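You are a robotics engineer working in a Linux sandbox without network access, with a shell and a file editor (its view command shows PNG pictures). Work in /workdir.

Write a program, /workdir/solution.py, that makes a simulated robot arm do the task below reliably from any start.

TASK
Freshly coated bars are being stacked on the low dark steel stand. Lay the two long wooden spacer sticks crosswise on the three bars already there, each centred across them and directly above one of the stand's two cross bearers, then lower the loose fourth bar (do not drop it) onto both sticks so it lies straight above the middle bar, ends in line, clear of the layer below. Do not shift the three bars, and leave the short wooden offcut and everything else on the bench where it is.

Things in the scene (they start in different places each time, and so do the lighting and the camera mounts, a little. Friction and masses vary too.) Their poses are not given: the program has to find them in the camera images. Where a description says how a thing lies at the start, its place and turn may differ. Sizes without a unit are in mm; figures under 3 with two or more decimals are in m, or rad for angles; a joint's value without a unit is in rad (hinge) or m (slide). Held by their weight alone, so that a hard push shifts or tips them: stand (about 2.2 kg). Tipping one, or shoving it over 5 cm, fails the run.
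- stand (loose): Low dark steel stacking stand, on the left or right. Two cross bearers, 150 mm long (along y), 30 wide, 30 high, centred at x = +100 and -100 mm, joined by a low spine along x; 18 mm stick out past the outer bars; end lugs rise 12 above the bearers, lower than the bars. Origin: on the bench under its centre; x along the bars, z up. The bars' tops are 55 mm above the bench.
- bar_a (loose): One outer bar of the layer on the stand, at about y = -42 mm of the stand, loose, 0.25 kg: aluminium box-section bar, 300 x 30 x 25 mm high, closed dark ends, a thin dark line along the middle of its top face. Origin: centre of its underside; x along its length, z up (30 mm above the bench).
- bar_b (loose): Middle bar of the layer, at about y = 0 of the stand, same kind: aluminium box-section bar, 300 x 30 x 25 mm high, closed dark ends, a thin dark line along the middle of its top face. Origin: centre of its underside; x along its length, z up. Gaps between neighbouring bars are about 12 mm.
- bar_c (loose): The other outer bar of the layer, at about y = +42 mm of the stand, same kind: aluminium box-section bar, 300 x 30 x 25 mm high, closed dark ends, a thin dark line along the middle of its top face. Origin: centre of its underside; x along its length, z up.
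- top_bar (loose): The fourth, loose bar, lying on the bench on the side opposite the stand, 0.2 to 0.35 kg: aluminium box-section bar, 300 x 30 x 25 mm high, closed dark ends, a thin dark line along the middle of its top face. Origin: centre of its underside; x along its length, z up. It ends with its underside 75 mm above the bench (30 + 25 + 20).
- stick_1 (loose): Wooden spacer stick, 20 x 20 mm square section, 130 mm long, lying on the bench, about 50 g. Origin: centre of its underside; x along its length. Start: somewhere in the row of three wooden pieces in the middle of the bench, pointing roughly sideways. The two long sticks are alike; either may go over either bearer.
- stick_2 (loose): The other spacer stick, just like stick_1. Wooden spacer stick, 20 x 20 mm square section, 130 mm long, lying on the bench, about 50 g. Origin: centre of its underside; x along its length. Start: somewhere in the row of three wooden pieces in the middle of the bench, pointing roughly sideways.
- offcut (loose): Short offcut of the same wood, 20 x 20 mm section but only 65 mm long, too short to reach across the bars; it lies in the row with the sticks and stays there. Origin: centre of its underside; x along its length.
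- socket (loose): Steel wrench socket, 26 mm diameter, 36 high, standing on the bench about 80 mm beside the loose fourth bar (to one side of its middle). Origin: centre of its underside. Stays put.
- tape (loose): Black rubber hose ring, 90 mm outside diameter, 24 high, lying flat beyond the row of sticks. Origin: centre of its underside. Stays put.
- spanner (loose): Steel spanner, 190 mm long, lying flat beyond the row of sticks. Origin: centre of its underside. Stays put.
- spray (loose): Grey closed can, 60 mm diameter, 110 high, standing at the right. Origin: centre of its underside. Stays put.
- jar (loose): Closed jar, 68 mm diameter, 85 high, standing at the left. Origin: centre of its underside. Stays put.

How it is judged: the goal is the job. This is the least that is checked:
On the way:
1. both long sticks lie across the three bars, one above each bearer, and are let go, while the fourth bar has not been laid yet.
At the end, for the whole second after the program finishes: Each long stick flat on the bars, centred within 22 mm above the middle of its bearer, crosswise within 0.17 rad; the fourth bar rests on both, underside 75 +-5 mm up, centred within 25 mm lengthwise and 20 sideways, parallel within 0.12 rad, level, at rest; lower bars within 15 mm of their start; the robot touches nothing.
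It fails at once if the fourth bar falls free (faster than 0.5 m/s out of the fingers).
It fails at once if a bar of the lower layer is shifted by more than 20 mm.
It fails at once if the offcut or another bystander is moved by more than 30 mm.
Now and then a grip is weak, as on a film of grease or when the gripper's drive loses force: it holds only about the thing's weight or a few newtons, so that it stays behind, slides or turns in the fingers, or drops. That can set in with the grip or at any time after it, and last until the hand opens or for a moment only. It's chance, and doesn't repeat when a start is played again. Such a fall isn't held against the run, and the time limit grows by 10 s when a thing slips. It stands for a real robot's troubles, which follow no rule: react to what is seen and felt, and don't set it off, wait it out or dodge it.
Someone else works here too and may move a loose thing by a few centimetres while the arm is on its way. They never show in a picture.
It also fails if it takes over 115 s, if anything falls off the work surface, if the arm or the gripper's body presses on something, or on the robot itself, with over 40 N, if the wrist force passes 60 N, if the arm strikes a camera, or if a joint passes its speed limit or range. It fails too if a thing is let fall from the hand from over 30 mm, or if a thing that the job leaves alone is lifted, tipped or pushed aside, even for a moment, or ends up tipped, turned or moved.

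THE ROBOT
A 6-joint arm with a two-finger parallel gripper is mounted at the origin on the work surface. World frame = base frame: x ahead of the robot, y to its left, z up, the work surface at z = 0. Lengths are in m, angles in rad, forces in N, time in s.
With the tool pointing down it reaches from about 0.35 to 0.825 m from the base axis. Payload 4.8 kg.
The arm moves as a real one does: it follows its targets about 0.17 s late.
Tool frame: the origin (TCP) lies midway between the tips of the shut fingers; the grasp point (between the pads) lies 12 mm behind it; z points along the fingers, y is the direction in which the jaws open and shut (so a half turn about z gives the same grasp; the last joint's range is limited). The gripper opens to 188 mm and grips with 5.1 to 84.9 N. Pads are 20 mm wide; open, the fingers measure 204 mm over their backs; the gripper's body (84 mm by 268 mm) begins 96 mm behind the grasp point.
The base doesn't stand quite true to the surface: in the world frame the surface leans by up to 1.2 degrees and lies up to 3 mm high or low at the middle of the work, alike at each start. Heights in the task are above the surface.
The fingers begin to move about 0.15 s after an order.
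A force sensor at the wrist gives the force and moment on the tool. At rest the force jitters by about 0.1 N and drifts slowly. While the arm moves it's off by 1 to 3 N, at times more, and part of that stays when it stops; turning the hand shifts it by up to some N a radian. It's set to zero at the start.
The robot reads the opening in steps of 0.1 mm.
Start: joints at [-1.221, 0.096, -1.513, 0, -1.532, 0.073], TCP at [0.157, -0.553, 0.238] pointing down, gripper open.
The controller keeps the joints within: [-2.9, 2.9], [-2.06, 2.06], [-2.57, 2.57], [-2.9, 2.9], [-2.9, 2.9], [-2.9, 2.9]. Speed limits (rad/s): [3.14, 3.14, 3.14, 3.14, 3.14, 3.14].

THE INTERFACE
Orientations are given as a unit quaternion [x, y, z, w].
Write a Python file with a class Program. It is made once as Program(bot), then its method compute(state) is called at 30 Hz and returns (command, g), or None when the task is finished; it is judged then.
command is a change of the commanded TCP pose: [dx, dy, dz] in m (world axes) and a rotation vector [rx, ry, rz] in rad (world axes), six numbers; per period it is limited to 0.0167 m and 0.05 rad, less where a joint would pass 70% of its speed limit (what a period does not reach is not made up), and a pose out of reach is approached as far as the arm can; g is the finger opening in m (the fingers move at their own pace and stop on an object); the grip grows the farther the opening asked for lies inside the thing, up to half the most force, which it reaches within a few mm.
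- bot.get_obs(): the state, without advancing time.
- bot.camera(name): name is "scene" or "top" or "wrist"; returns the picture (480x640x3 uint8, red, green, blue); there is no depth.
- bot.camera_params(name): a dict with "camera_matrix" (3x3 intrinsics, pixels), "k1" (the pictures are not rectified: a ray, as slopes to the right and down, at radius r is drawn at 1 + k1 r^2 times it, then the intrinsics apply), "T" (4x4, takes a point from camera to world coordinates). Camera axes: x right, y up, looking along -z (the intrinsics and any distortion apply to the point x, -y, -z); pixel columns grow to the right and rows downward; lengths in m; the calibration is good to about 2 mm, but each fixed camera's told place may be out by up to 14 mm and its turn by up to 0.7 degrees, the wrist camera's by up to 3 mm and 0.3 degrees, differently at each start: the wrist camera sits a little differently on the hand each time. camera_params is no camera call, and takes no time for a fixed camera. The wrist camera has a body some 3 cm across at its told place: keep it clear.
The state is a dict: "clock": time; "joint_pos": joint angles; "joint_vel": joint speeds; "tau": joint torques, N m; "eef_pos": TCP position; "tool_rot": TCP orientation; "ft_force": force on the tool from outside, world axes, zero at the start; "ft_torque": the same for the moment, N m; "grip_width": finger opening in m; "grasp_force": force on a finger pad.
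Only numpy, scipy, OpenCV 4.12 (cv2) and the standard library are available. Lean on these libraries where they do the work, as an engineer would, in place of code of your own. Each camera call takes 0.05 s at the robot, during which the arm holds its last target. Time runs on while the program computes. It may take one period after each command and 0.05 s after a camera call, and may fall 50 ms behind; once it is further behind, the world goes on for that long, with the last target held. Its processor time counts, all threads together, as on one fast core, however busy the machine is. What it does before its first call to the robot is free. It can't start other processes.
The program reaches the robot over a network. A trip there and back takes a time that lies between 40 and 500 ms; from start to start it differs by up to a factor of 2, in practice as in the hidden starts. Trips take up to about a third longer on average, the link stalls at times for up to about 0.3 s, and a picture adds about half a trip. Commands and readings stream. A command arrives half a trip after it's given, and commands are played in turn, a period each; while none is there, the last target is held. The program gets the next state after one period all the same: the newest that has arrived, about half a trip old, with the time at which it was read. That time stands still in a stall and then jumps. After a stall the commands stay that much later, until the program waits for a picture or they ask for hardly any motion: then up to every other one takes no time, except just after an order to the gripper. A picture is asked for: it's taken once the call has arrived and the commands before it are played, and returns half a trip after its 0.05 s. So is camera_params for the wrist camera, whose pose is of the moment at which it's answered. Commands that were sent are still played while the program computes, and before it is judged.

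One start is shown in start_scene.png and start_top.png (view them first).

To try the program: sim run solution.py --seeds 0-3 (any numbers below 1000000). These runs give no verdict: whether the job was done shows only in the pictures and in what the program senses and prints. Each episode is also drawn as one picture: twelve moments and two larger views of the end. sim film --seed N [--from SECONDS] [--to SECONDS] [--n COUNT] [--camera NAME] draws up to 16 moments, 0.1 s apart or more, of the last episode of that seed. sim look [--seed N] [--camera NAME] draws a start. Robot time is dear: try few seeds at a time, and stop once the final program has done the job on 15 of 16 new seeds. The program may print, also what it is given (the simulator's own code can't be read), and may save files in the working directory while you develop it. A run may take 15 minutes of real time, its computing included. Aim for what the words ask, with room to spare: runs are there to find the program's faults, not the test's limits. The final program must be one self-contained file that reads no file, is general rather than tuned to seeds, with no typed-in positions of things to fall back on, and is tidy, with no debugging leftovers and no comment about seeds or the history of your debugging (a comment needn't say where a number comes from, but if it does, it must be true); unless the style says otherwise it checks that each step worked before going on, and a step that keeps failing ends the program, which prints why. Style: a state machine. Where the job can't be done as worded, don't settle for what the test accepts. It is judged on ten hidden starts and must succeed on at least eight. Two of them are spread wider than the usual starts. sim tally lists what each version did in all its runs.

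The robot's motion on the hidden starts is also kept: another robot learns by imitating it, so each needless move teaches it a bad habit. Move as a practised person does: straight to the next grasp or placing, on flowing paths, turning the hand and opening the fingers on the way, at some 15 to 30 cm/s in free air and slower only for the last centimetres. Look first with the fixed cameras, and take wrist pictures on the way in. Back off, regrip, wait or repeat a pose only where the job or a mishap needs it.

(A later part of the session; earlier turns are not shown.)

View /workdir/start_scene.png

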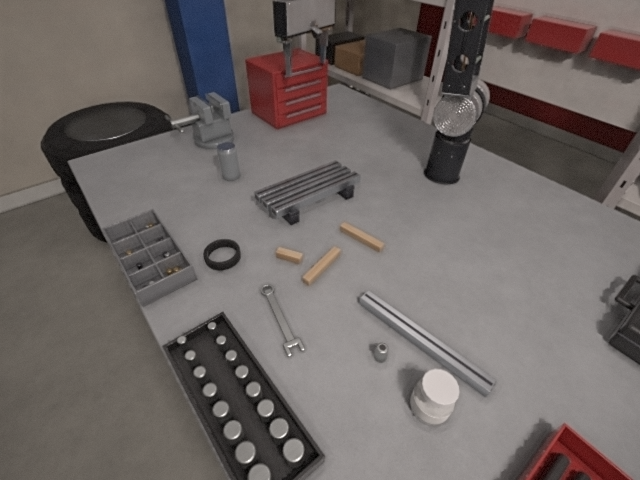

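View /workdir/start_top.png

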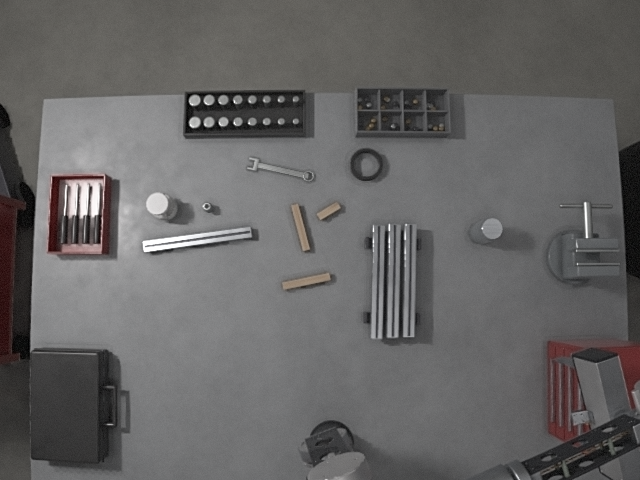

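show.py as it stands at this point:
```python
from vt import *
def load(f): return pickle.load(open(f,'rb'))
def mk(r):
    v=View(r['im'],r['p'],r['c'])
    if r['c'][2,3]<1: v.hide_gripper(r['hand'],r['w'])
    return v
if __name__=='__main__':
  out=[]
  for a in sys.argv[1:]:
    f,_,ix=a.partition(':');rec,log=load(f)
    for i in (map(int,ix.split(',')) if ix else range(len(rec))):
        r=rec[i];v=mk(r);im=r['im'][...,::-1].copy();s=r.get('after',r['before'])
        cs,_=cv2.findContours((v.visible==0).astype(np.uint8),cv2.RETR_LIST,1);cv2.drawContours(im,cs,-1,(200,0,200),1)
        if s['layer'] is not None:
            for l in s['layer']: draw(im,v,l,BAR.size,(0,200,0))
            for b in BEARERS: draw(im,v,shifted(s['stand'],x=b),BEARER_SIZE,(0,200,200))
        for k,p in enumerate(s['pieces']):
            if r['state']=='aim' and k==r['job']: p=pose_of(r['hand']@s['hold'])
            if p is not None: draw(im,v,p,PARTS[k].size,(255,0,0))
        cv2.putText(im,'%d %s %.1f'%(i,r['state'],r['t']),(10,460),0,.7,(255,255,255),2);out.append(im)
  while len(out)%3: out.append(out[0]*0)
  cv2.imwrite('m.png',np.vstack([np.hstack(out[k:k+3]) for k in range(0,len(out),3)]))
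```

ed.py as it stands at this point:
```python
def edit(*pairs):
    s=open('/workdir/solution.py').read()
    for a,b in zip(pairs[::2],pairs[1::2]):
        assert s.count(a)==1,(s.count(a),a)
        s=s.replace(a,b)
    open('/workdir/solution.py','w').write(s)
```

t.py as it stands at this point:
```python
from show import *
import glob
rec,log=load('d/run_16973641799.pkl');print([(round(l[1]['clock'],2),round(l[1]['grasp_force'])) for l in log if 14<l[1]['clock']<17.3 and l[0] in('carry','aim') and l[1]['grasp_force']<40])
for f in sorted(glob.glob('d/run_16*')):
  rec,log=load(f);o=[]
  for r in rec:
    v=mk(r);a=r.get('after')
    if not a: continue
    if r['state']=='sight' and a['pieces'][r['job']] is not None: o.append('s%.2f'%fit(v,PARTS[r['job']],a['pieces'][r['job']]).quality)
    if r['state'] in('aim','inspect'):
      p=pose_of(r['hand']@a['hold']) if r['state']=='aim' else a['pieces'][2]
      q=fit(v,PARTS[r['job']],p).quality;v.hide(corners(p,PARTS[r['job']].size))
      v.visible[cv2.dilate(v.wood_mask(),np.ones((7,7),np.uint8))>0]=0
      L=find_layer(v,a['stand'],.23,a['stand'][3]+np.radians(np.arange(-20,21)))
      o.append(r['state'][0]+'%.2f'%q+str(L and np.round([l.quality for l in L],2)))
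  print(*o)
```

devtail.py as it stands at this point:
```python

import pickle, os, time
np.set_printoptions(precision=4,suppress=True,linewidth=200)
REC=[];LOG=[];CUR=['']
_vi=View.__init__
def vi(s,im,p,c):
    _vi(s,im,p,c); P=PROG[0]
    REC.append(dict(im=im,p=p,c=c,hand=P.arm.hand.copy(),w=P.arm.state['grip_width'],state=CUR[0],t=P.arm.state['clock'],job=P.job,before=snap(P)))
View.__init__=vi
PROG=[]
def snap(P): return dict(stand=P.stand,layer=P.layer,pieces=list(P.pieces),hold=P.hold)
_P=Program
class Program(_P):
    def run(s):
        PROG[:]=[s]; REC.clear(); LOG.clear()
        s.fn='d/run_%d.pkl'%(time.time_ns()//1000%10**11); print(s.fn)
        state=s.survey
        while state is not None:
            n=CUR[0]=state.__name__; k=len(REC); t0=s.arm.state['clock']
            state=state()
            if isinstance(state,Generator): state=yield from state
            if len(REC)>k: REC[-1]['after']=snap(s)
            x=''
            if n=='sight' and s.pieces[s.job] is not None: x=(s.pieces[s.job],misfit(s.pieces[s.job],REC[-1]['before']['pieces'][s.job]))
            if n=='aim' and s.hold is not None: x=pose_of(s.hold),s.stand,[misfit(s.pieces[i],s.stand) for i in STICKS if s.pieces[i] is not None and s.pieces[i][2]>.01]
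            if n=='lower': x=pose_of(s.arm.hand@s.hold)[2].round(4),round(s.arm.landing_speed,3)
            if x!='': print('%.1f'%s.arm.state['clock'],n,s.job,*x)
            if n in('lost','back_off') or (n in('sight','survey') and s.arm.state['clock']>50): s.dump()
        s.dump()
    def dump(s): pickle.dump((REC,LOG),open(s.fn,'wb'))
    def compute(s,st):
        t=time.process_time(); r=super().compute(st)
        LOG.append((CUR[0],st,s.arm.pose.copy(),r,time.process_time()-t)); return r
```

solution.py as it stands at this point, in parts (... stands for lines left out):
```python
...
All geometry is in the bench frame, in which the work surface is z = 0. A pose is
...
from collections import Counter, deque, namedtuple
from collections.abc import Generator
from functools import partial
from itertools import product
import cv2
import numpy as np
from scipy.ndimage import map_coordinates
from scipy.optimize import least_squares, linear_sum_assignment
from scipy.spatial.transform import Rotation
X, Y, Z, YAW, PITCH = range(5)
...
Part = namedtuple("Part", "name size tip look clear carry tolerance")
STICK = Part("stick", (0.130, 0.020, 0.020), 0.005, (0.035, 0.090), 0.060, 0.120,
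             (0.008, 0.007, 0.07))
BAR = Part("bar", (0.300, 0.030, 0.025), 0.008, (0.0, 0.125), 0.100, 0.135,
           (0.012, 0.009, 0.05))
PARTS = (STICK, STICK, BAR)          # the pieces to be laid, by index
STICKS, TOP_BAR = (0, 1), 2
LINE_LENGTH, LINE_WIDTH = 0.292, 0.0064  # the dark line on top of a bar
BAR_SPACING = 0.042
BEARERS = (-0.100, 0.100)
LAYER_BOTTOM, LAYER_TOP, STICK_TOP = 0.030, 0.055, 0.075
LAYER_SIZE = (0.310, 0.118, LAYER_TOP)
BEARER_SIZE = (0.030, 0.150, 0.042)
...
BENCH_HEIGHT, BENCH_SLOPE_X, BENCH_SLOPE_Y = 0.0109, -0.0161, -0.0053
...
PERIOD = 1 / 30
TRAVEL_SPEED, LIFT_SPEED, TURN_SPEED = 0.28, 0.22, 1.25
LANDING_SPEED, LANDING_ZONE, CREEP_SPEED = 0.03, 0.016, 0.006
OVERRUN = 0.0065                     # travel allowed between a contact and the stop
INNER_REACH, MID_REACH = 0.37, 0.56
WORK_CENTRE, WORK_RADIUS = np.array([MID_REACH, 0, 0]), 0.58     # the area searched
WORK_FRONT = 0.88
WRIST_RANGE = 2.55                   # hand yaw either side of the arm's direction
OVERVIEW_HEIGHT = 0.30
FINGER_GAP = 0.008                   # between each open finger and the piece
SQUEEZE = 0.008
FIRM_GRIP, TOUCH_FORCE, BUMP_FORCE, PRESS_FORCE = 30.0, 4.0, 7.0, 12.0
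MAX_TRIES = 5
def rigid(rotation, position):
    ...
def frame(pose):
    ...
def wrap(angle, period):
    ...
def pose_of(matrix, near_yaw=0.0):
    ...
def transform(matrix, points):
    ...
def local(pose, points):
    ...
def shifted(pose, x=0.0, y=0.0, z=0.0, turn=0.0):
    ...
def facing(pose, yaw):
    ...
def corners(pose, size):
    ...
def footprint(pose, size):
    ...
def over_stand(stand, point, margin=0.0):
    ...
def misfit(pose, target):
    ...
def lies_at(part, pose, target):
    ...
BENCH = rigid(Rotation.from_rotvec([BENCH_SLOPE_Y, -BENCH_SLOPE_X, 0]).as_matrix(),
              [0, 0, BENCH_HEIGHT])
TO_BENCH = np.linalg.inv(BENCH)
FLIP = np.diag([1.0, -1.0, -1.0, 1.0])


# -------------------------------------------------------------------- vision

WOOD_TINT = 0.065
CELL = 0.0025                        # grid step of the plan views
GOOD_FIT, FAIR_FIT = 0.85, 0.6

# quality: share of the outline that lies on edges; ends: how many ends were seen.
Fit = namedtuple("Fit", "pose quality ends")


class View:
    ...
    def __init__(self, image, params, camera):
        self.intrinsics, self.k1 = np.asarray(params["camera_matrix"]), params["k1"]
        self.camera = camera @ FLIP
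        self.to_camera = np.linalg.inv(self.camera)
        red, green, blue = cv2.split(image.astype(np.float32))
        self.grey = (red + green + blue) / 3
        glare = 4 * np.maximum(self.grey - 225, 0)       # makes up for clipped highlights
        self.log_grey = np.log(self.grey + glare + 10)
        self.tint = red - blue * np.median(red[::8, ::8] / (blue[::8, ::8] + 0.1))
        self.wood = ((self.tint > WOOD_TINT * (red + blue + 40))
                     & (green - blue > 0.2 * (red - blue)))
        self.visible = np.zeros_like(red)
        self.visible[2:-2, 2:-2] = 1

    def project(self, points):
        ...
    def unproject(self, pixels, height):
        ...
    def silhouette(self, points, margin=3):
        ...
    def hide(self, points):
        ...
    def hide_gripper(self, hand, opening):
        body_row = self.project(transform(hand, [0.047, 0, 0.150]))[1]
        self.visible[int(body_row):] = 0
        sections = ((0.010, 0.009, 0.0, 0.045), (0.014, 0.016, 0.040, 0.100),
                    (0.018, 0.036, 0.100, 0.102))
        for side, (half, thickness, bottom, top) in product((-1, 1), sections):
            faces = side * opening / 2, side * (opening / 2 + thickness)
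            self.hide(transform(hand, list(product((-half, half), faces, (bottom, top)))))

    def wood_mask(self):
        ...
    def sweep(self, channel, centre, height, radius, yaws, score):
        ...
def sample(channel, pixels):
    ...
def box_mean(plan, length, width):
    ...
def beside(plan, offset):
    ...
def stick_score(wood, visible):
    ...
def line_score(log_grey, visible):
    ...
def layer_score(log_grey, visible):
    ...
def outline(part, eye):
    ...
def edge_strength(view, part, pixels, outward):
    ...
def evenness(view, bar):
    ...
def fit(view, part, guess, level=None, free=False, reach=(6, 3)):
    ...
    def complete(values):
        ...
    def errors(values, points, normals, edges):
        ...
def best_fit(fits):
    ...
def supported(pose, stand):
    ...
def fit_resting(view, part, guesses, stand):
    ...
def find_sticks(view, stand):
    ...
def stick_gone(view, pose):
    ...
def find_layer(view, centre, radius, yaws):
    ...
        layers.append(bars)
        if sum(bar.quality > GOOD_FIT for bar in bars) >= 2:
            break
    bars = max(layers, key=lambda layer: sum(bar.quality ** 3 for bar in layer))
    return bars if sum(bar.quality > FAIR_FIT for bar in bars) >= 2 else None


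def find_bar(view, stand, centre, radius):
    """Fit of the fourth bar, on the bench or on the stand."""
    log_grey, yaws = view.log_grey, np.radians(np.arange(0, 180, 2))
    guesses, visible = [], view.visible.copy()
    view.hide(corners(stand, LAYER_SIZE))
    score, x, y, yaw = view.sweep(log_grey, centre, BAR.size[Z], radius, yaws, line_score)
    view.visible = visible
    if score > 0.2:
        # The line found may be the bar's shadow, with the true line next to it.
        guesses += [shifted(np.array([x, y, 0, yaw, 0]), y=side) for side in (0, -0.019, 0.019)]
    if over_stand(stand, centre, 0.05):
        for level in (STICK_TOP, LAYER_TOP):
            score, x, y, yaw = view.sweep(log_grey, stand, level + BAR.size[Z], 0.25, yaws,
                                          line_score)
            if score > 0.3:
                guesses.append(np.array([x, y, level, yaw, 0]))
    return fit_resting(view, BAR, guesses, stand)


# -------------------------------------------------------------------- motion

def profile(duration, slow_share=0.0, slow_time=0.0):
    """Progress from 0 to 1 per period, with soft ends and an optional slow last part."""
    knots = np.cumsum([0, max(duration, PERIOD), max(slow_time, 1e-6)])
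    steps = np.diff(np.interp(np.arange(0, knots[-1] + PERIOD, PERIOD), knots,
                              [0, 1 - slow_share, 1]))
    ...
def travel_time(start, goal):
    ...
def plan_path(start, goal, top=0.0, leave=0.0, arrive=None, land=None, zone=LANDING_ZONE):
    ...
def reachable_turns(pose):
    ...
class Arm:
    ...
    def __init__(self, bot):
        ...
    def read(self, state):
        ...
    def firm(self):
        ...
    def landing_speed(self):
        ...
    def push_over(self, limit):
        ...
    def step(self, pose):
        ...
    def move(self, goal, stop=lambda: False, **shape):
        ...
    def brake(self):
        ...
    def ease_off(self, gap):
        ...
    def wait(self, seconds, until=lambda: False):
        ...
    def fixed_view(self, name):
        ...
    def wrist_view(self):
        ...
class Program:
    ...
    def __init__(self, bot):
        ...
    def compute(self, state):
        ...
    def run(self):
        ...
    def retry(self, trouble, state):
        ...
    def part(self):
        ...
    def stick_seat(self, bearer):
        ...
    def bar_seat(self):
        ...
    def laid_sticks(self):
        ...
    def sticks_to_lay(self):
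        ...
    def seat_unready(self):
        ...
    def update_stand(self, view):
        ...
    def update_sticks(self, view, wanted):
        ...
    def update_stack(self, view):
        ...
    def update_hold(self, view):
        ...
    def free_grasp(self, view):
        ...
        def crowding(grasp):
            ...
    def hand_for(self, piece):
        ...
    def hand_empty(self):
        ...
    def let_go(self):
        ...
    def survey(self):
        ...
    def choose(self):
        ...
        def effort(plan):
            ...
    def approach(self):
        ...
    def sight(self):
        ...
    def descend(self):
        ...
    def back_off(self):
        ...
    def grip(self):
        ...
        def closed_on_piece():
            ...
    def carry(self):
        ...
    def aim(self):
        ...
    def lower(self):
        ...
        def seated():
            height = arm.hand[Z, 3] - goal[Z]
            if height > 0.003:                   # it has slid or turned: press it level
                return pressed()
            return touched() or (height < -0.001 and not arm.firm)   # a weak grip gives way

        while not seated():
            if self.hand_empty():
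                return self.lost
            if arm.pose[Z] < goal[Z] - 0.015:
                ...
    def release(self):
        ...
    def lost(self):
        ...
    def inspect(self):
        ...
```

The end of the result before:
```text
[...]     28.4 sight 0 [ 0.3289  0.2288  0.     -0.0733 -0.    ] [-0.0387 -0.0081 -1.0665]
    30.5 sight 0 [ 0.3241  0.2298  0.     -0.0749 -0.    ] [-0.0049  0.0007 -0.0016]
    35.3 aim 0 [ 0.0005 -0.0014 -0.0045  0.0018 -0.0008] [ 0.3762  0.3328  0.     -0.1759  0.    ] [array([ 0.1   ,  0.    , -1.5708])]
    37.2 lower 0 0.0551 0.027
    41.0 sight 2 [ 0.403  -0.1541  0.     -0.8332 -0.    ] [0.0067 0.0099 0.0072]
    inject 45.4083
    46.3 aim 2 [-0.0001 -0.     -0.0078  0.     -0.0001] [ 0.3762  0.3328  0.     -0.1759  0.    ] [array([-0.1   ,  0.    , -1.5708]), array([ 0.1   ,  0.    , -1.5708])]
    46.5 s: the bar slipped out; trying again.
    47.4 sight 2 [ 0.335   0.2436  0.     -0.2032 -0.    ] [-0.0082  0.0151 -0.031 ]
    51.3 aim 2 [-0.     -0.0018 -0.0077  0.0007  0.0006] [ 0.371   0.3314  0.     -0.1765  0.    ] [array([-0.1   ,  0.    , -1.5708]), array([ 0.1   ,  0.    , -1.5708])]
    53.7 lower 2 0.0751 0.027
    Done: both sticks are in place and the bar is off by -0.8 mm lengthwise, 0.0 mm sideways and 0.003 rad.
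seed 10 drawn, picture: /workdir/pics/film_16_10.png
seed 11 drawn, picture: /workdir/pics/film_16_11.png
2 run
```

```bash
cd /workdir; cat > inject2.py <<'E'

_Q=Program
class Program(_Q):
    done=()
    def lower(s):
        if s.job not in s.done:
            s.done+=(s.job,); side=-np.sign(s.stand[1]); n=len(s.done)
            if n==1: p=shifted(s.stand,x=0,y=side*.085,z=.057,turn=np.pi/2)
            if n==2: p=shifted(s.stand,x=0,y=side*.10,z=.057,turn=np.pi/2+.3)
            if n==3: p=shifted(s.stand,x=0,y=side*.14,z=.057,turn=np.pi/2)
            g=s.hand_for(facing(p,s.arm.pose[3]))
            yield from s.arm.move(g,arrive=.11)
            yield from s.arm.wait(.3)
            yield from s.let_go()
            yield from s.arm.wait(.4)
            yield from s.arm.move(g+[0,0,.07,0,0])
            return s.lost
        return (yield from super().lower())
E
cat solution.py devtail.py inject2.py | sed "s/if n=='lower': x=/if n=='lower' and s.hold is not None: x=/" > devi.py; sim run devi.py --seeds 12 | tee o.txt; f=$(grep -o 'd/run.*pkl' o.txt); python3 show.py d/run_17268272681.pkl:3 $f:3,4,7,8,11 
```

View /workdir/m.png

```text
seed 12: ran (76.79 s, 1.23 s of it while the program computed)
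  peaks (forces smoothed over 0.04 s; joint_speed as a share of its limit): {'wrist_N': 10.54, 'joint_speed': 0.42}
  printed:
    d/run_17499710855.pkl
    5.1 sight 0 [ 0.5057  0.0489  0.     -1.9719 -0.    ] [0.0104 0.0028 0.0193]
    9.7 aim 0 [-0.0008 -0.0004 -0.005  -0.0028 -0.0002] [ 0.6066 -0.2683  0.     -0.1164  0.    ] []
    13.1 lower 0 0.0992 0.027
    13.4 s: the stick slipped out; trying again.
    14.5 sight 0 [ 0.6197 -0.1375  0.     -1.7016 -0.    ] [-0.0482 -0.0015 -0.0107]
    19.0 aim 0 [-0.0023 -0.0004 -0.0048 -0.0004  0.0008] [ 0.6092 -0.2676  0.     -0.1188  0.    ] []
    20.8 lower 0 0.0549 0.027
    24.2 sight 1 [ 0.6195  0.1149  0.     -1.184  -0.    ] [ 0.0086 -0.0049  0.0165]
    29.2 aim 1 [-0.001  -0.0005 -0.0037 -0.0044 -0.0003] [ 0.6106 -0.2689  0.     -0.1192  0.    ] [array([-0.1   , -0.    , -1.5708])]
    32.6 lower 1 0.0992 0.027
    32.9 s: the stick slipped out; trying again.
    33.9 sight 1 [ 0.6203 -0.142   0.     -1.1216 -0.    ] [-0.0286  0.0033  0.271 ]
    38.2 aim 1 [ 0.0007 -0.0006 -0.0027  0.0002 -0.0012] [ 0.6087 -0.2693  0.     -0.119   0.    ] [array([-0.1   ,  0.    , -1.5708])]
    40.1 lower 1 0.055 0.027
    44.7 sight 2 [ 0.4742  0.428   0.     -1.0984 -0.    ] [ 0.0086 -0.0093  0.0163]
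    50.7 aim 2 [ 0.0011 -0.0007 -0.0079  0.0001 -0.0011] [ 0.611  -0.2677  0.     -0.1185  0.    ] [array([-0.1   , -0.    , -1.5708]), array([ 0.1   , -0.    , -1.5708])]
    54.9 lower 2 0.0988 0.027
    55.1 s: the bar slipped out; trying again.
    56.0 sight 2 [ 0.6318 -0.1416  0.     -1.704  -0.    ] [ 0.0147  0.0059 -0.0166]
    61.3 aim 2 [-0.0003 -0.     -0.0064  0.      0.001 ] [ 0.6106 -0.2692  0.     -0.1211  0.    ] [array([-0.1   , -0.    , -1.5708]), array([ 0.1   , -0.    , -1.5708])]
    65.5 s: nothing bears the bar; trying again.
    65.5 lower 2 0.0619 0.027
    67.4 aim 2 [-0.0003 -0.     -0.0064  0.      0.001 ] [ 0.611  -0.2686  0.     -0.1199  0.    ] [array([-0.1   , -0.    , -1.5708]), array([ 0.1   , -0.    , -1.5708])]
    71.6 s: nothing bears the bar; trying again.
    71.6 lower 2 0.062 0.027
    73.0 s: the bars on the stand are not to be seen; trying again.
    73.0 aim 2 [-0.0003 -0.     -0.0064  0.      0.001 ] [ 0.611  -0.2686  0.     -0.1199  0.    ] [array([-0.1   , -0.    , -1.5708])]
    73.6 s: the bars on the stand are not to be seen; trying again.
    73.6 aim 2 [-0.0003 -0.     -0.0064  0.      0.001 ] [ 0.611  -0.2686  0.     -0.1199  0.    ] [array([-0.1   , -0.    , -1.5708])]
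    74.2 s: the bars on the stand are not to be seen; trying again.
    74.2 aim 2 [-0.0003 -0.     -0.0064  0.      0.001 ] [ 0.611  -0.2686  0.     -0.1199  0.    ] [array([-0.1   , -0.    , -1.5708])]
    74.8 s: the bars on the stand are not to be seen; trying again.
    74.8 aim 2 [-0.0003 -0.     -0.0064  0.      0.001 ] [ 0.611  -0.2686  0.     -0.1199  0.    ] [array([-0.1   , -0.    , -1.5708])]
    Giving up after 5 tries: the bars on the stand are not to be seen.
    75.3 aim 2 [-0.0003 -0.     -0.0064  0.      0.001 ] [ 0.611  -0.2686  0.     -0.1199  0.    ] [array([-0.1   , -0.    , -1.5708])]
seed 12 drawn, picture: /workdir/pics/film_17_12.png
1 run
```

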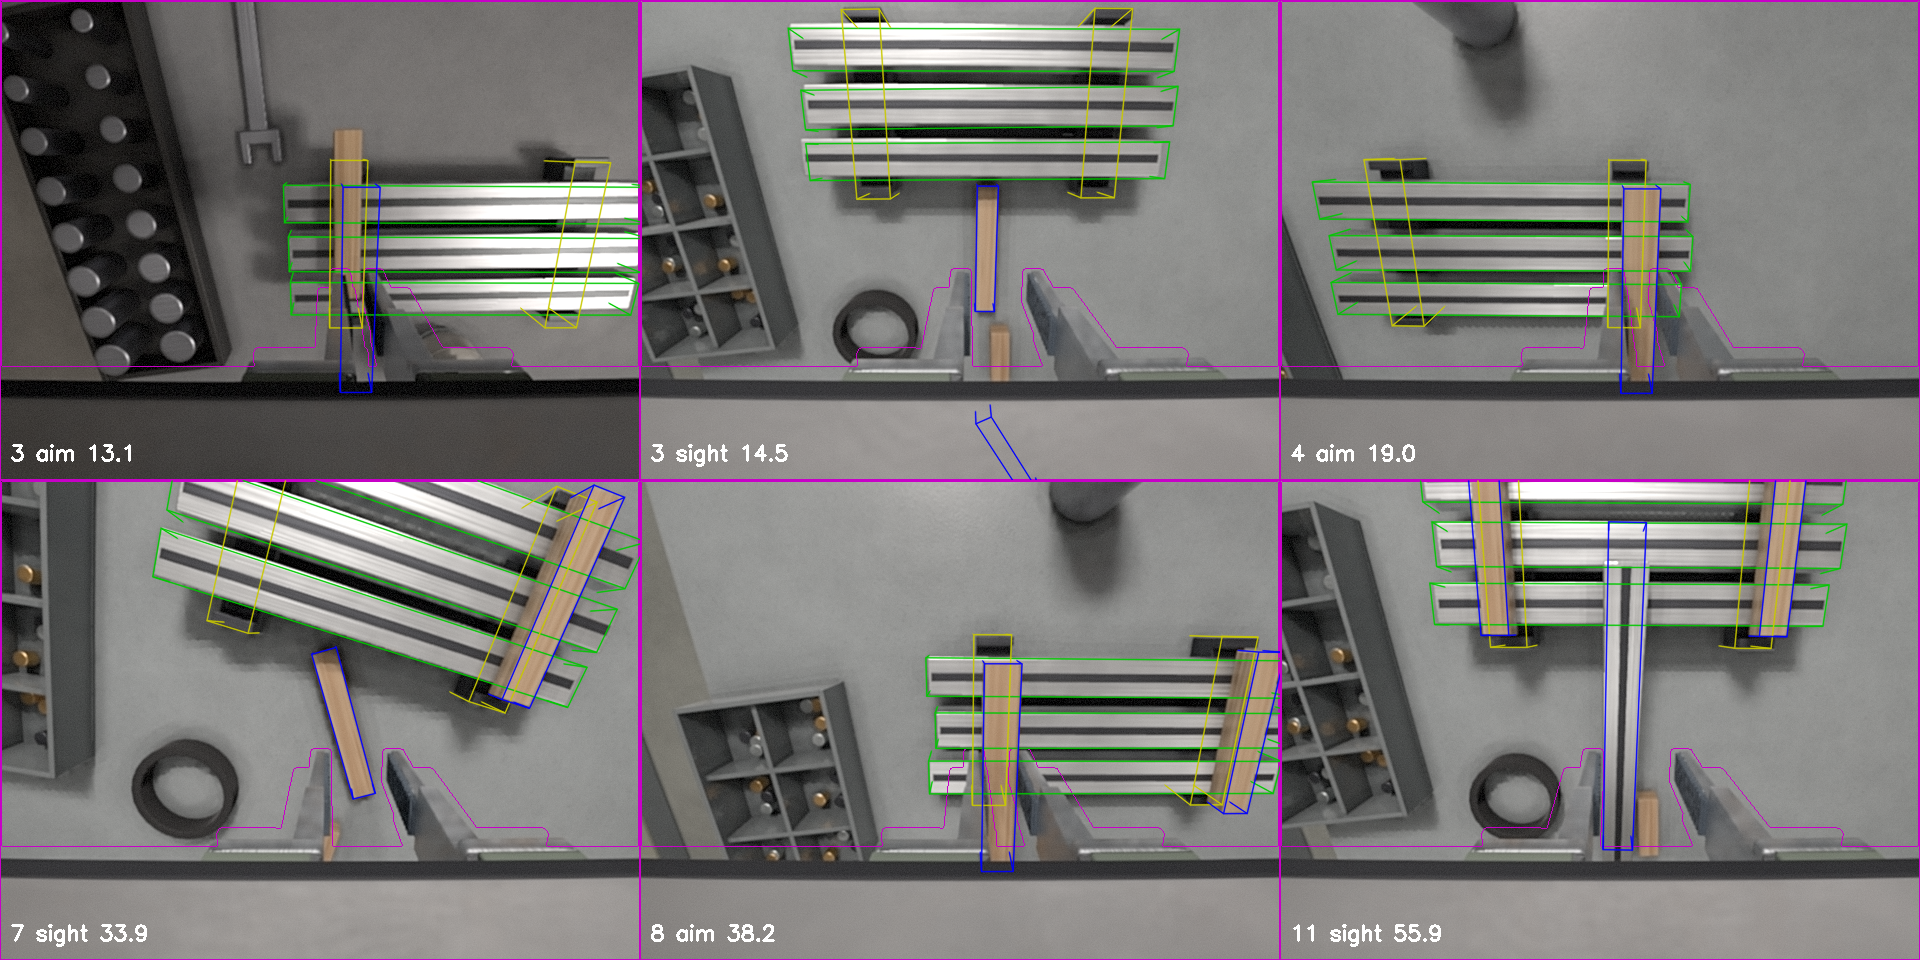

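```bash
cd /workdir; python3 - <<'E'
from ed import edit
s=open('solution.py').read()
def between(a,b): i=s.index(a); return s[i:s.index(b,i)]
edit(between("def find_bar(","# -------------------------------------------------------------------- motion"),
'''def lean_on_stand(view, bar, stand):
    """Refit a bar that shows in front of the layer as leaning on the layer's edge."""
    half = BAR.size[X] / 2
    stations = np.linspace(-half, half, 61)
    for _ in range(3):
        pixels = view.project(transform(frame(bar.pose), [(x, 0, BAR.size[Z]) for x in stations]))
        spine = view.unproject(pixels, LAYER_TOP + BAR.size[Z])
        over = np.array([over_stand(stand, point) for point in spine])
        if not 2 <= over.sum() < len(over) / 2:
            break
        high = 1 if stations[over].mean() > 0 else -1
        slope = np.arcsin(LAYER_TOP / (half + np.abs(stations[over]).min()))
        tip = view.unproject(pixels[::high][-1], 2 * half * np.sin(slope) + BAR.size[Z])[0]
        guess = shifted(np.r_[tip, bar.pose[YAW], -high * slope], x=-high * half, z=-BAR.size[Z])
        bar = fit(view, BAR, guess)
    return bar


def find_bar(view, stand, centre, radius):
    """Fit of the fourth bar: on the bench, on the stand or leaning on it."""
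    def line_at(level, around, search_radius, yaws, least):
        score, x, y, yaw = view.sweep(view.log_grey, around, level + BAR.size[Z], search_radius,
                                      yaws, line_score)
        return [np.array([x, y, level, yaw, 0])] if score > least else []

    all_yaws = stand[YAW] + np.radians(np.arange(0, 180, 2))
    visible = view.visible.copy()
    view.hide(corners(stand, LAYER_SIZE))
    # The line found may be the bar's shadow, with the true line next to it.
    guesses = [shifted(line, y=side) for line in line_at(0, centre, radius, all_yaws, 0.2)
               for side in (0, -0.019, 0.019)]
    view.visible = visible
    if not view.from_wrist:
        return best_fit([fit(view, BAR, guess) for guess in guesses])
    if over_stand(stand, centre, radius / 2):
        guesses += line_at(0, stand, 0.40, all_yaws[5:-4], 0.3)
        for level in (STICK_TOP, LAYER_TOP):
            guesses += line_at(level, stand, 0.25, all_yaws, 0.3)
    bar = fit_resting(view, BAR, guesses, stand)
    if bar.quality > FAIR_FIT and bar.pose[Z] < LAYER_TOP - 0.001:
        bar = lean_on_stand(view, bar, stand)
    return bar


''',
"        self.visible[2:-2, 2:-2] = 1\n","        self.visible[2:-2, 2:-2] = 1\n        self.from_wrist = False\n",
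"        body_row = ","        self.from_wrist = True\n        body_row = ",
'''            if height > 0.003:                   # it has slid or turned: press it level
                return pressed()
            return touched() or (height < -0.001 and not arm.firm)   # a weak grip gives way
''','''            if height < -0.001 and not arm.firm:             # a weak grip just gives way
                return True
            # At an unexpected height it has slid or turned in the fingers: press it level.
            return touched() if abs(height) < 0.003 else pressed()
''',"goal[Z] - 0.015","goal[Z] - 0.03")
E
cat > t.py <<'E'
from show import *
import glob
for f in sorted(glob.glob('d/run_1[67]*')):
  rec,log=load(f)
  for r in rec:
    b=r['before']
    if r['state'] in('sight','inspect','survey') and r['job']==2 and r['c'][2,3]<1:
      t=time.process_time();c=b['pieces'][2]
      x=find_bar(mk(r),b['stand'],WORK_CENTRE if c is None else c,WORK_RADIUS if c is None else .26);a=r['after']['pieces'][2]
      print(f[-8:-4],r['state'],x.pose,round(x.quality,2),x.ends,None if a is None or x.pose is None else misfit(x.pose,a),round(time.process_time()-t,2))
    if r['state']=='aim' and r['job']==2:
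      v=mk(r);v.hide(corners(pose_of(r['hand']@b['hold']),BAR.size));x=find_bar(v,b['stand'],b['stand'],.26);print('      neg',x.pose,round(x.quality,2),x.ends)
E
python3 t.py
```

```text
3748 sight [0.5616 0.3142 0.     2.495  0.    ] 0.95 1 [-0.      0.     -0.0002] 0.11
      neg [ 0.5951 -0.2148  0.055   0.0432  0.    ] 0.82 1
3748 inspect [ 0.6072 -0.2247  0.055   0.0442  0.    ] 0.98 1 [ 0.0067 -0.0003 -0.0004] 0.33
8515 sight [0.4921 0.2838 0.     1.7219 0.    ] 0.99 1 [-0.      0.     -0.0001] 0.1
      neg [ 0.5206 -0.3409  0.055  -0.076   0.    ] 0.84 1
8515 inspect [ 0.5278 -0.3522  0.075  -0.0738  0.    ] 0.95 1 [ 0.0002  0.0011 -0.0021] 0.31
2763 sight [ 0.5659 -0.2652  0.      0.1748  0.    ] 0.97 1 [ 0. -0.  0.] 0.1
2763 sight [ 0.5606 -0.2628  0.      0.1779  0.    ] 0.97 1 [ 0.  0. -0.] 0.09
      neg [ 0.5246  0.1401  0.075  -0.042   0.    ] 0.37 0
2763 inspect [ 0.543   0.1741  0.075  -0.0461  0.    ] 0.98 1 [-0.0016  0.0005 -0.0026] 0.33
8842 sight [0.5694 0.3107 0.     1.0272 0.    ] 0.98 1 [0.0001 0.     0.0001] 0.09
      neg [ 0.4388 -0.2435  0.055  -0.0894  0.    ] 0.83 1
8842 inspect [ 0.4447 -0.2553  0.075  -0.0857  0.    ] 0.97 1 [0.0028 0.     0.0012] 0.33
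1799 sight [ 0.5916 -0.2189  0.      0.2283  0.    ] 0.97 1 [ 0.0006  0.     -0.    ] 0.09
1799 sight [ 0.4892 -0.1221  0.      0.2296  0.    ] 0.97 1 [0.     0.     0.0001] 0.09
      neg [0.3869 0.2775 0.055  0.1234 0.    ] 0.79 1
1799 inspect [0.3979 0.246  0.055  0.1204 0.    ] 0.98 1 [ 0.0029 -0.0017 -0.0011] 0.37
3352 sight [0.5188 0.2755 0.     0.1535 0.    ] 0.98 1 [-0. -0.  0.] 0.09
3352 sight [0.4624 0.1075 0.     0.0931 0.    ] 0.13 0 None 0.12
3352 sight [0.5309 0.1346 0.     0.1435 0.    ] 0.57 1 None 0.13
3352 survey [ 0.5655 -0.151   0.075   0.1199  0.    ] 0.78 1 None 0.79
3352 survey [ 0.6017 -0.1858  0.055   0.1252  0.    ] 0.7 1 None 0.9
3352 survey [ 0.5677 -0.1671  0.055   0.1214  0.    ] 0.67 1 None 0.79
3352 survey [ 0.5654 -0.1517  0.075   0.1206  0.    ] 0.77 1 None 0.87
3352 survey [ 0.6015 -0.1854  0.055   0.1256  0.    ] 0.7 1 None 0.88
7157 sight [ 0.403  -0.1541  0.      2.3085  0.    ] 0.98 1 [ 0. -0.  0.] 0.09
      neg [ 0.37    0.3632  0.055  -0.1779  0.    ] 0.81 1
7157 sight [0.335  0.2436 0.     2.9383 0.    ] 0.97 1 [-0.     -0.     -0.0001] 0.34
      neg [ 0.3609  0.303   0.055  -0.182   0.    ] 0.31 0
7157 inspect [ 0.3728  0.3295  0.055  -0.1718  0.    ] 0.98 1 [ 0.0036 -0.0019  0.    ] 0.35
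2681 sight [ 0.5588 -0.3362  0.      1.471   0.    ] 0.97 1 [0.     0.     0.0001] 0.1
      neg [0.6769 0.2745 0.075  2.9973 0.    ] 0.49 1
2681 sight [ 0.5748  0.2275  0.     -0.1172  0.    ] 0.95 1 [ 0. -0.  0.] 0.37
      neg [0.6788 0.2742 0.075  3.0049 0.    ] 0.38 1
2681 inspect [ 0.6033  0.3213  0.055  -0.1224  0.    ] 0.98 1 [-0.0028  0.0017  0.0017] 0.35
0855 sight [0.4742 0.428  0.     2.0433 0.    ] 0.97 1 [0.     0.     0.0002] 0.1
      neg [ 0.6015 -0.2553  0.055  -0.1178  0.    ] 0.85 1
0855 sight [ 0.6375 -0.1108  0.0323  1.4476  0.2131] 0.96 1 [-0.0313  0.0016  0.0101] 0.38
      neg [ 0.6012 -0.2559  0.055  -0.1193  0.    ] 0.83 1
      neg [ 0.5995 -0.267   0.075  -0.1195  0.    ] 0.26 1
      neg [ 0.6095 -0.2285  0.055  -0.1185  0.    ] 0.85 1
      neg [ 0.6101 -0.2281  0.055  -0.1169  0.    ] 0.86 1
      neg [ 0.6098 -0.2283  0.055  -0.1189  0.    ] 0.85 1
      neg [ 0.6104 -0.2281  0.055  -0.1184  0.    ] 0.84 1
      neg [ 0.6102 -0.2287  0.055  -0.1172  0.    ] 0.86 1
```

```bash
cd /workdir; python3 - <<'E'
from ed import edit
s=open('solution.py').read()
def between(a,b): i=s.index(a); return s[i:s.index(b,i)]
edit(between("    if over_stand(stand, centre, radius / 2):","# -------------------------------------------------------------------- motion"),
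'''    on_top = []
    if over_stand(stand, centre, radius / 2):
        guesses += line_at(0, stand, 0.40, all_yaws[5:-4], 0.3)
        on_top = [fit(view, BAR, guess)
                  for level, yaws in ((STICK_TOP, all_yaws), (LAYER_TOP, all_yaws[20:-19]))
                  for guess in line_at(level, stand, 0.25, yaws, 0.3)]
    bar = fit_resting(view, BAR, guesses, stand)
    if bar.quality > FAIR_FIT:
        bar = lean_on_stand(view, bar, stand)
    # Only a very close fit tells a bar on top of the stack from one of the layer.
    return best_fit([bar] + [f for f in on_top if f.quality > CLOSE_FIT])


''',"GOOD_FIT, FAIR_FIT = 0.85, 0.6","CLOSE_FIT, GOOD_FIT, FAIR_FIT = 0.9, 0.85, 0.6")
E
python3 t.py | grep -v " sight .* 0.9[0-9] 1 \[.*0\.[01][0-9]*$"
sed -i 's/if s.job not in s.done:/if s.job==2 and not s.done:/; s/n=len(s.done)/n=3/' inject2.py
cat solution.py devtail.py inject2.py | sed "s/if n=='lower': x=/if n=='lower' and s.hold is not None: x=/" > devi.py; sim run devi.py --seeds 12; sed -n '/^class Program/,$p' solution.py
```

```text
      neg [0.739  0.1767 0.     1.7957 0.    ] 0.65 1
3748 inspect [ 0.603  -0.2237  0.075   0.0444  0.    ] 0.98 1 [ 0.0025  0.0009 -0.0002] 0.32
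      neg None 0.0 0
8515 inspect [ 0.5278 -0.3522  0.075  -0.0738  0.    ] 0.95 1 [ 0.0002  0.0011 -0.0021] 0.35
      neg None 0.0 0
2763 inspect [ 0.543   0.1741  0.075  -0.0461  0.    ] 0.98 1 [-0.0016  0.0005 -0.0026] 0.27
      neg None 0.0 0
8842 inspect [ 0.4447 -0.2553  0.075  -0.0857  0.    ] 0.97 1 [0.0028 0.     0.0012] 0.33
      neg None 0.0 0
1799 inspect [0.3935 0.2468 0.075  0.1208 0.    ] 0.97 1 [-0.0013 -0.0004 -0.0008] 0.33
3352 sight [0.4624 0.1075 0.     0.0931 0.    ] 0.13 0 None 0.13
3352 sight [0.5309 0.1346 0.     0.1435 0.    ] 0.57 1 None 0.13
3352 survey None 0.0 0 None 0.76
3352 survey [0.5331 0.0974 0.     0.0838 0.    ] 0.1 0 None 0.77
3352 survey None 0.0 0 None 0.65
3352 survey None 0.0 0 None 0.69
3352 survey [0.5306 0.0972 0.     0.0776 0.    ] 0.09 0 None 0.74
      neg [0.2099 0.0696 0.     0.0335 0.    ] 0.0 0
7157 sight [0.335  0.2436 0.     2.9383 0.    ] 0.97 1 [-0.     -0.     -0.0001] 0.3
      neg [0.2049 0.0694 0.     0.0335 0.    ] 0.0 0
7157 inspect [ 0.3688  0.3316  0.075  -0.1723  0.    ] 0.97 1 [-0.0007 -0.0005 -0.0005] 0.38
      neg [0.4152 0.0603 0.     0.0094 0.    ] 0.0 0
2681 sight [ 0.5748  0.2275  0.     -0.1172  0.    ] 0.95 1 [ 0. -0.  0.] 0.37
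      neg None 0.0 0
2681 inspect [ 0.5993  0.3229  0.075  -0.1222  0.    ] 0.97 1 [0.0014 0.0006 0.002 ] 0.35
      neg None 0.0 0
0855 sight [ 0.6375 -0.1108  0.0323  1.4476  0.2131] 0.96 1 [-0.0313  0.0016  0.0101] 0.43
      neg None 0.0 0
      neg None 0.0 0
      neg [ 0.7634 -0.008   0.      0.0198  0.    ] 0.0 0
      neg [ 0.7634 -0.008   0.      0.0198  0.    ] 0.0 0
      neg [ 0.7634 -0.008   0.      0.0198  0.    ] 0.0 0
      neg [ 0.7659 -0.008   0.      0.0198  0.    ] 0.0 0
      neg [ 0.7634 -0.008   0.      0.0198  0.    ] 0.0 0
seed 12: ran (52.08 s, 1.71 s of it while the program computed)
  peaks (forces smoothed over 0.04 s; joint_speed as a share of its limit): {'wrist_N': 11.15, 'joint_speed': 0.48}
  printed:
    d/run_17970647121.pkl
    0.1 s: no free bar is to be seen lying line up; trying again.
    7.4 sight 0 [0.506  0.0498 0.     1.1685 0.    ] [-0.0095 -0.0028  0.0181]
    11.9 aim 0 [-0.0006 -0.0003 -0.0047  0.0026  0.001 ] [ 0.6093 -0.2659  0.     -0.1176  0.    ] []
    13.7 lower 0 0.0549 0.027
    16.9 sight 1 [0.6183 0.1164 0.     1.9551 0.    ] [-0.0068  0.0056  0.014 ]
    21.9 aim 1 [-0.0008 -0.0004 -0.0036  0.0016  0.0006] [ 0.6108 -0.2678  0.     -0.1182  0.    ] [array([-0.1   ,  0.    , -1.5708])]
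    23.7 lower 1 0.0549 0.027
    28.3 sight 2 [0.4736 0.4312 0.     2.0436 0.    ] [ 0.0009 -0.0028 -0.0002]
    34.3 aim 2 [-0.0002 -0.0008 -0.0079 -0.0001  0.0002] [ 0.611  -0.2685  0.     -0.1182  0.    ] [array([-0.1   ,  0.    , -1.5708]), array([ 0.1   ,  0.    , -1.5708])]
    38.5 lower 2 0.099 0.027
    38.7 s: the bar slipped out; trying again.
    39.6 sight 2 [ 0.6368 -0.1209  0.0336 -1.6951 -0.2218] [-0.0092  0.0086 -0.0077]
    46.2 aim 2 [ 0.0008 -0.0009 -0.0067 -0.0018 -0.0001] [ 0.6129 -0.2678  0.     -0.118   0.    ] [array([-0.1   ,  0.    , -1.5708]), array([ 0.1   ,  0.    , -1.5708])]
    48.5 lower 2 0.0748 0.027
    Done: both sticks are in place and the bar is off by 2.1 mm lengthwise, 4.2 mm sideways and 0.006 rad.
seed 12 drawn, picture: /workdir/pics/film_18_12.png
1 run
class Program:
    """Each state is a method that returns the next one, or None to finish.

    States that take time are generators and yield one command per period.
    """

    def __init__(self, bot):
        cv2.setNumThreads(1)
        self.arm = Arm(bot)
        self.stand = None                # pose of the stand
        self.layer = None                # poses of its three bars
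        self.pieces = [None] * 3         # last known poses of the sticks and the bar
        self.bar_home = None             # where the bar lay on the bench
        self.job = None                  # index of the piece in work
        self.destination = None          # gives the pose at which it is to be laid
        self.grasp = None                # hand pose for gripping it
        self.crowded = False             # whether the fingers may meet something there
        self.hold = None                 # its frame in the hand, while it is held
        self.surveys = 0
        self.tries = Counter()
        self.commands = self.run()

    def compute(self, state):
        self.arm.read(state)
        return next(self.commands, None)

    def run(self):
        state = self.survey
        while state is not None:
            state = state()
            if isinstance(state, Generator):
                state = yield from state

    def retry(self, trouble, state):
        """Go to `state` to mend a trouble, unless it keeps coming back."""
        self.tries[trouble, self.job] += 1
        if self.tries[trouble, self.job] >= MAX_TRIES:
            print(f"Giving up after {MAX_TRIES} tries: {trouble}.")
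            return None
        print(f"{self.arm.state['clock']:.1f} s: {trouble}; trying again.")
        return state

    # What is known about the scene.

    @property
    def part(self):
        return PARTS[self.job]

    def stick_seat(self, bearer):
        return shifted(self.stand, x=bearer, z=LAYER_TOP, turn=np.pi / 2)

    def bar_seat(self):
        return shifted(self.layer[1], z=STICK_TOP - LAYER_BOTTOM)

    def laid_sticks(self):
        """The sticks that are in place, each with its bearer."""
        return {stick: bearer for stick, bearer in product(STICKS, BEARERS)
                if lies_at(STICK, self.pieces[stick], self.stick_seat(bearer))}

    def sticks_to_lay(self):
        """All pairs of a stick that is not in place and a bearer that has none."""
        laid = self.laid_sticks()
        return [(stick, bearer) for stick, bearer in product(STICKS, BEARERS)
                if stick not in laid and bearer not in laid.values()]

    def seat_unready(self):
        """Whether the bar is bound for the stack although a stick is out of place."""
        return self.destination == self.bar_seat and bool(self.sticks_to_lay())

    def update_stand(self, view):
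        """Measure the stand by its bars; return whether they were seen."""
        if self.stand is None:
            bars = find_layer(view, WORK_CENTRE, WORK_RADIUS, np.radians(np.arange(-90, 90, 2)))
        else:
            bars = find_layer(view, self.stand, 0.23,
                              self.stand[YAW] + np.radians(np.arange(-20, 21)))
        if bars is None:
            return False
        poses = np.array([bar.pose for bar in bars])
        clear = np.array([bar.quality > FAIR_FIT and bar.ends > 0 for bar in bars])
        if self.layer is not None:
            if not clear.any():
                return False
            poses[~clear] = self.layer[~clear] + (poses - self.layer)[clear].mean(axis=0)
        stand = shifted(poses.mean(axis=0), z=-LAYER_BOTTOM)
        for index, piece in enumerate(self.pieces):      # what lies on it goes with it
            if piece is not None and over_stand(self.stand, piece):
                relative = np.linalg.inv(frame(self.stand)) @ frame(piece)
                self.pieces[index] = pose_of(frame(stand) @ relative, piece[YAW])
        self.stand, self.layer = stand, poses
        return True

    def update_sticks(self, view, wanted):
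        """Find the wanted sticks anew, near where they were; None if they are not in view."""
        found = find_sticks(view, self.stand)
        lying = [stick for stick in STICKS if self.hold is None or stick != self.job]
        cost = np.array([[0.06 if self.pieces[stick] is None
                          else np.linalg.norm((pose - self.pieces[stick])[:2])
                          for pose in found] for stick in lying])
        matched = {lying[row]: found[column]
                   for row, column in zip(*linear_sum_assignment(np.sqrt(cost)))}
        for stick in wanted:
            self.pieces[stick] = matched.get(stick)

    def update_stack(self, view):
        """Measure the stand and check the sticks on it; return whether it was seen."""
        visible = view.visible.copy()
        view.visible[cv2.dilate(view.wood_mask(), np.ones((7, 7), np.uint8)) > 0] = 0
        seen = self.update_stand(view)
        view.visible = visible
        gone = [stick for stick in self.laid_sticks() if stick_gone(view, self.pieces[stick])]
        if gone:
            self.update_sticks(view, gone)
        return seen

    def update_hold(self, view):
        """Measure how the piece sits in the hand and mask it out of the view."""
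        held = pose_of(self.arm.hand @ self.hold, self.arm.pose[YAW])
        reach = (40, 8, 3) if self.part is STICK else (9, 5, 3)
        seen = fit(view, self.part, held, free=True, reach=reach)
        if seen.quality > FAIR_FIT and abs(seen.pose[PITCH] - held[PITCH]) > 0.3:
            held[PITCH] = seen.pose[PITCH]       # it has turned between the pads
        seen = fit(view, self.part, held, reach=reach)
        if seen.quality > FAIR_FIT:
            held = seen.pose
            self.hold = np.linalg.inv(self.arm.hand) @ frame(held)
        view.hide(corners(held, self.part.size))

    def free_grasp(self, view):
        """The roomiest grasp near the middle of the piece, and whether it is still crowded."""
        piece, part = self.pieces[self.job], self.part
        things = [(self.stand, LAYER_SIZE)]
        things += [(shifted(self.stand, x=bearer), BEARER_SIZE) for bearer in BEARERS]
        things += [(self.pieces[TOP_BAR], BAR.size)] * (part is STICK)
        obstacles = [footprint(pose, size) for pose, size in things
                     if pose[Z] + size[Z] > piece[Z] + part.tip]
        wood_top = STICK_TOP if over_stand(self.stand, piece) else STICK.size[Z]
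        if wood_top > piece[Z] + part.tip:
            other_wood = view.wood_mask() * ~view.silhouette(corners(piece, part.size), 5)
            blobs, _ = cv2.findContours(other_wood, cv2.RETR_EXTERNAL, cv2.CHAIN_APPROX_SIMPLE)
            obstacles += [cv2.convexHull(np.float32(view.unproject(blob, wood_top)[:, :2]))
                          for blob in blobs if cv2.contourArea(blob) > 200]
        fingers = (0.028, part.size[Y] + 2 * FINGER_GAP + 0.022, 0)

        def crowding(grasp):
            space = footprint(grasp, fingers)
            return round(sum(cv2.intersectConvexConvex(1000 * space, 1000 * obstacle)[0]
                             for obstacle in obstacles))

        offsets = sorted(np.linspace(-0.045, 0.045, 19), key=abs)
        grasp = min((shifted(piece, x=offset, z=part.tip) for offset in offsets), key=crowding)
        return grasp, crowding(grasp) > 0

    def hand_for(self, piece):
        """The hand pose that brings the held piece to the given pose."""
        return pose_of(frame(piece) @ np.linalg.inv(self.hold), piece[YAW])

    def hand_empty(self):
        return self.arm.state["grip_width"] < self.part.size[Z] - 0.002

    def let_go(self):
        """Open the fingers; return whether they came off the piece."""
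        arm, width = self.arm, self.part.size[Y]
        arm.opening = width + 2 * FINGER_GAP
        return (yield from arm.wait(1.5, lambda: arm.state["grip_width"] > width + 0.004))

    # The states.

    def survey(self):
        """Find what is not known: first with the top camera, later from the raised wrist."""
        self.surveys += 1
        if self.surveys == 1:
            view = self.arm.fixed_view("top")
        else:
            side = (0.0, 0.18, -0.18)[(self.surveys - 2) % 3]
            lookout = np.array([MID_REACH - 0.08, side, OVERVIEW_HEIGHT, 0, 0])
            yield from self.arm.move(lookout, leave=BAR.carry)
            view = yield from self.arm.wrist_view()
        if self.stand is None and not self.update_stand(view):
            return self.retry("the stand is not to be seen", self.survey)
        self.update_sticks(view, [stick for stick in STICKS if self.pieces[stick] is None])
        if self.pieces[TOP_BAR] is None:
            bar = find_bar(view, self.stand, WORK_CENTRE, WORK_RADIUS)
            if bar.quality > FAIR_FIT:
                self.pieces[TOP_BAR] = bar.pose
        for part, pose in zip(PARTS, self.pieces):
            if pose is None:
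                hint = " lying line up" if part is BAR else ""
                return self.retry(f"no free {part.name} is to be seen{hint}", self.survey)
        return self.choose

    def choose(self):
        """Pick the next piece, its destination and the quickest way round to take it."""
        if any(piece is None for piece in self.pieces):
            return self.survey
        bar, to_lay = self.pieces[TOP_BAR], self.sticks_to_lay()
        if to_lay and bar[Z] > LAYER_BOTTOM and self.bar_home is not None:
            jobs = [(TOP_BAR, self.bar_home.copy)]
        elif to_lay:
            jobs = [(stick, partial(self.stick_seat, bearer)) for stick, bearer in to_lay]
        elif not lies_at(BAR, bar, self.bar_seat()):
            jobs = [(TOP_BAR, self.bar_seat)]
        else:
            return self.inspect

        def effort(plan):
            legs = (self.arm.pose, plan[2]), (plan[2], plan[3])
            return sum(travel_time(a, b) + 0.2 * abs(a[YAW] - b[YAW]) for a, b in legs)

        plans = [(job, destination, start, end) for job, destination in jobs
                 for start in reachable_turns(self.pieces[job])
                 for end in reachable_turns(destination())]
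        self.job, self.destination, self.pieces[self.job], _ = min(plans, key=effort)
        return self.approach

    def approach(self):
        """Go to just above the piece, turning and setting the fingers on the way."""
        arm, (back, height) = self.arm, self.part.look
        goal = shifted(self.pieces[self.job] * [1, 1, 1, 1, 0], x=-back, z=height)
        far = np.linalg.norm((goal - arm.pose)[:2]) > 0.08
        arm.opening = self.part.size[Y] + 2 * FINGER_GAP
        yield from arm.move(goal, top=STICK.carry if far else 0.0,
                            leave=max(arm.pose[Z] + 0.025, STICK_TOP))
        return self.sight

    def sight(self):
        """Measure the piece with the wrist camera, as it may have been moved."""
        view = yield from self.arm.wrist_view()
        expected, whole = self.pieces[self.job], True
        if self.part is STICK:
            self.update_sticks(view, [self.job])
        else:
            bar = find_bar(view, self.stand, expected, 0.26)
            self.pieces[TOP_BAR] = bar.pose if bar.quality > FAIR_FIT else None
            whole = bar.ends > 0
        if self.pieces[self.job] is None:
            return self.retry(f"the {self.part.name} is not where it was", self.survey)
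        piece = facing(self.pieces[self.job], self.arm.pose[YAW])
        if over_stand(self.stand, piece):        # judge it against the stand in the same picture
            view.hide(corners(piece, self.part.size))
            self.update_stack(view)
        self.pieces[self.job] = piece
        if lies_at(self.part, piece, self.destination()) or self.seat_unready():
            return self.choose
        far_off = np.any(np.abs(misfit(piece, expected)) > (0.08, 0.08, 0.6))
        twisted = abs(piece[YAW] - np.arctan2(piece[Y], piece[X])) > WRIST_RANGE + 0.15
        if far_off or twisted or not whole:
            return self.retry(f"the {self.part.name} needs a closer look", self.choose)
        if self.part is BAR and piece[Z] == 0:
            self.bar_home = piece
        self.grasp, self.crowded = self.free_grasp(view)
        return self.descend

    def descend(self):
        """Bring the open fingers down on either side of the piece."""
        arm, wary = self.arm, self.crowded or self.grasp[PITCH] != 0
        zone = LAYER_TOP if wary else LANDING_ZONE
        arrived = yield from arm.move(self.grasp, arm.push_over(BUMP_FORCE), zone=zone,
                                      arrive=self.grasp[Z] + zone + 0.03, land=arm.landing_speed)
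        return self.grip if arrived else self.back_off

    def back_off(self):
        """Take the load off the fingers after they have come down on something."""
        yield from self.arm.ease_off(0.004)
        return self.retry(f"the fingers met something at the {self.part.name}", self.choose)

    def grip(self):
        """Close the fingers and check that they hold the piece firmly."""
        arm, part = self.arm, self.part

        def closed_on_piece():
            return abs(arm.state["grip_width"] - part.size[Y]) < 0.002

        arm.opening = part.size[Z] - SQUEEZE
        yield from arm.wait(1.4, lambda: (closed_on_piece() and arm.firm) or self.hand_empty())
        if closed_on_piece() and arm.firm:
            seen = pose_of(np.linalg.inv(arm.hand) @ frame(self.pieces[self.job]))
            self.hold = frame(seen * [1, 0, 1, 0, 1])        # the fingers centre and square it
            return self.carry
        remedy = self.grip if closed_on_piece() else self.choose
        yield from self.let_go()
        return self.retry(f"no firm grip on the {part.name}", remedy)

    def carry(self):
        """Lift the piece clear and take it to above its destination."""
        arm, part = self.arm, self.part
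        seat = min(reachable_turns(self.destination()),
                   key=lambda pose: abs(pose[YAW] - arm.pose[YAW]))
        if part is BAR and seat[Z] > 0:          # stop short, or the bar would hide the stack
            side = np.sign(local(seat, arm.pose[:3])[Y])
            seat = shifted(seat, x=-0.015, y=0.11 * side)
        seat[Z] = part.carry
        arrived = yield from arm.move(self.hand_for(seat), self.hand_empty,
                                      leave=max(part.clear + part.tip, arm.pose[Z] + 0.03))
        return self.aim if arrived else self.lost

    def aim(self):
        """Measure the held piece, the sticks and the stand in one wrist picture."""
        view = yield from self.arm.wrist_view()
        if self.hand_empty():
            return self.lost
        self.update_hold(view)
        if self.destination()[Z] == 0:
            return self.lower
        if not self.update_stack(view):
            return self.retry("the bars on the stand are not to be seen", self.aim)
        if self.seat_unready():
            self.destination = self.bar_home.copy
            return self.retry("a stick is out of place, so the bar goes back", self.carry)
        return self.lower

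    def lower(self):
        """Set the piece down, creeping at the end until its support is felt."""
        arm = self.arm
        goal = self.hand_for(facing(self.destination(), arm.pose[YAW]))
        bumped = arm.push_over(BUMP_FORCE)
        arrived = yield from arm.move(goal, lambda: bumped() or self.hand_empty(),
                                      arrive=goal[Z] + 0.025, land=arm.landing_speed)
        if not arrived and not self.hand_empty():
            yield from arm.ease_off(0.002)
            yield from arm.wait(0.9)
        touched, pressed = arm.push_over(TOUCH_FORCE), arm.push_over(PRESS_FORCE)

        def seated():
            height = arm.hand[Z, 3] - goal[Z]
            if height < -0.001 and not arm.firm:             # a weak grip just gives way
                return True
            # At an unexpected height it has slid or turned in the fingers: press it level.
            return touched() if abs(height) < 0.003 else pressed()

        while not seated():
            if self.hand_empty():
                return self.lost
            if arm.pose[Z] < goal[Z] - 0.03:
                return self.retry(f"nothing bears the {self.part.name}", self.carry)
            yield arm.step(arm.pose - [0, 0, CREEP_SPEED * PERIOD * arm.fresh, 0, 0])
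        yield from arm.ease_off(0.0)
        yield from arm.wait(0.1)
        return self.release

    def release(self):
        """Let go of the piece and check that the fingers are off it."""
        self.pieces[self.job], self.hold = self.destination(), None
        if not (yield from self.let_go()):
            return self.retry("the fingers do not open", self.release)
        return self.choose

    def lost(self):
        """The piece has left the fingers: stop, and look for it below where it went."""
        piece, self.hold = pose_of(self.arm.hand @ self.hold), None
        piece[[Z, PITCH]] = LAYER_TOP * over_stand(self.stand, piece, 0.03), 0
        yield from self.arm.brake()
        self.pieces[self.job] = min(reachable_turns(piece),
                                    key=lambda pose: abs(pose[YAW] - self.arm.pose[YAW]))
        return self.retry(f"the {self.part.name} slipped out", self.approach)

    def inspect(self):
        """Withdraw upward and check the finished stack."""
        above = self.arm.pose * [1, 1, 0, 1, 0] + [0, 0, STICK_TOP + BAR.look[1], 0, 0]
        yield from self.arm.move(above)
        view = yield from self.arm.wrist_view()
        bar = fit(view, BAR, self.pieces[TOP_BAR])
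        if bar.quality < GOOD_FIT:
            bar = best_fit([bar, find_bar(view, self.stand, self.stand, 0.26)])
        if bar.quality <= FAIR_FIT:
            self.pieces[TOP_BAR] = None
            return self.retry("the bar is not on the stack", self.survey)
        self.pieces[TOP_BAR] = bar.pose
        view.hide(corners(bar.pose, BAR.size))
        self.update_stack(view)
        if self.sticks_to_lay() or not lies_at(BAR, bar.pose, self.bar_seat()):
            return self.retry("the stack is out of line", self.choose)
        along, across, yaw = misfit(bar.pose, self.bar_seat())
        print(f"Done: both sticks are in place and the bar is off by {1000 * along:.1f} mm "
              f"lengthwise, {1000 * across:.1f} mm sideways and {yaw:.3f} rad.")
        return None
```

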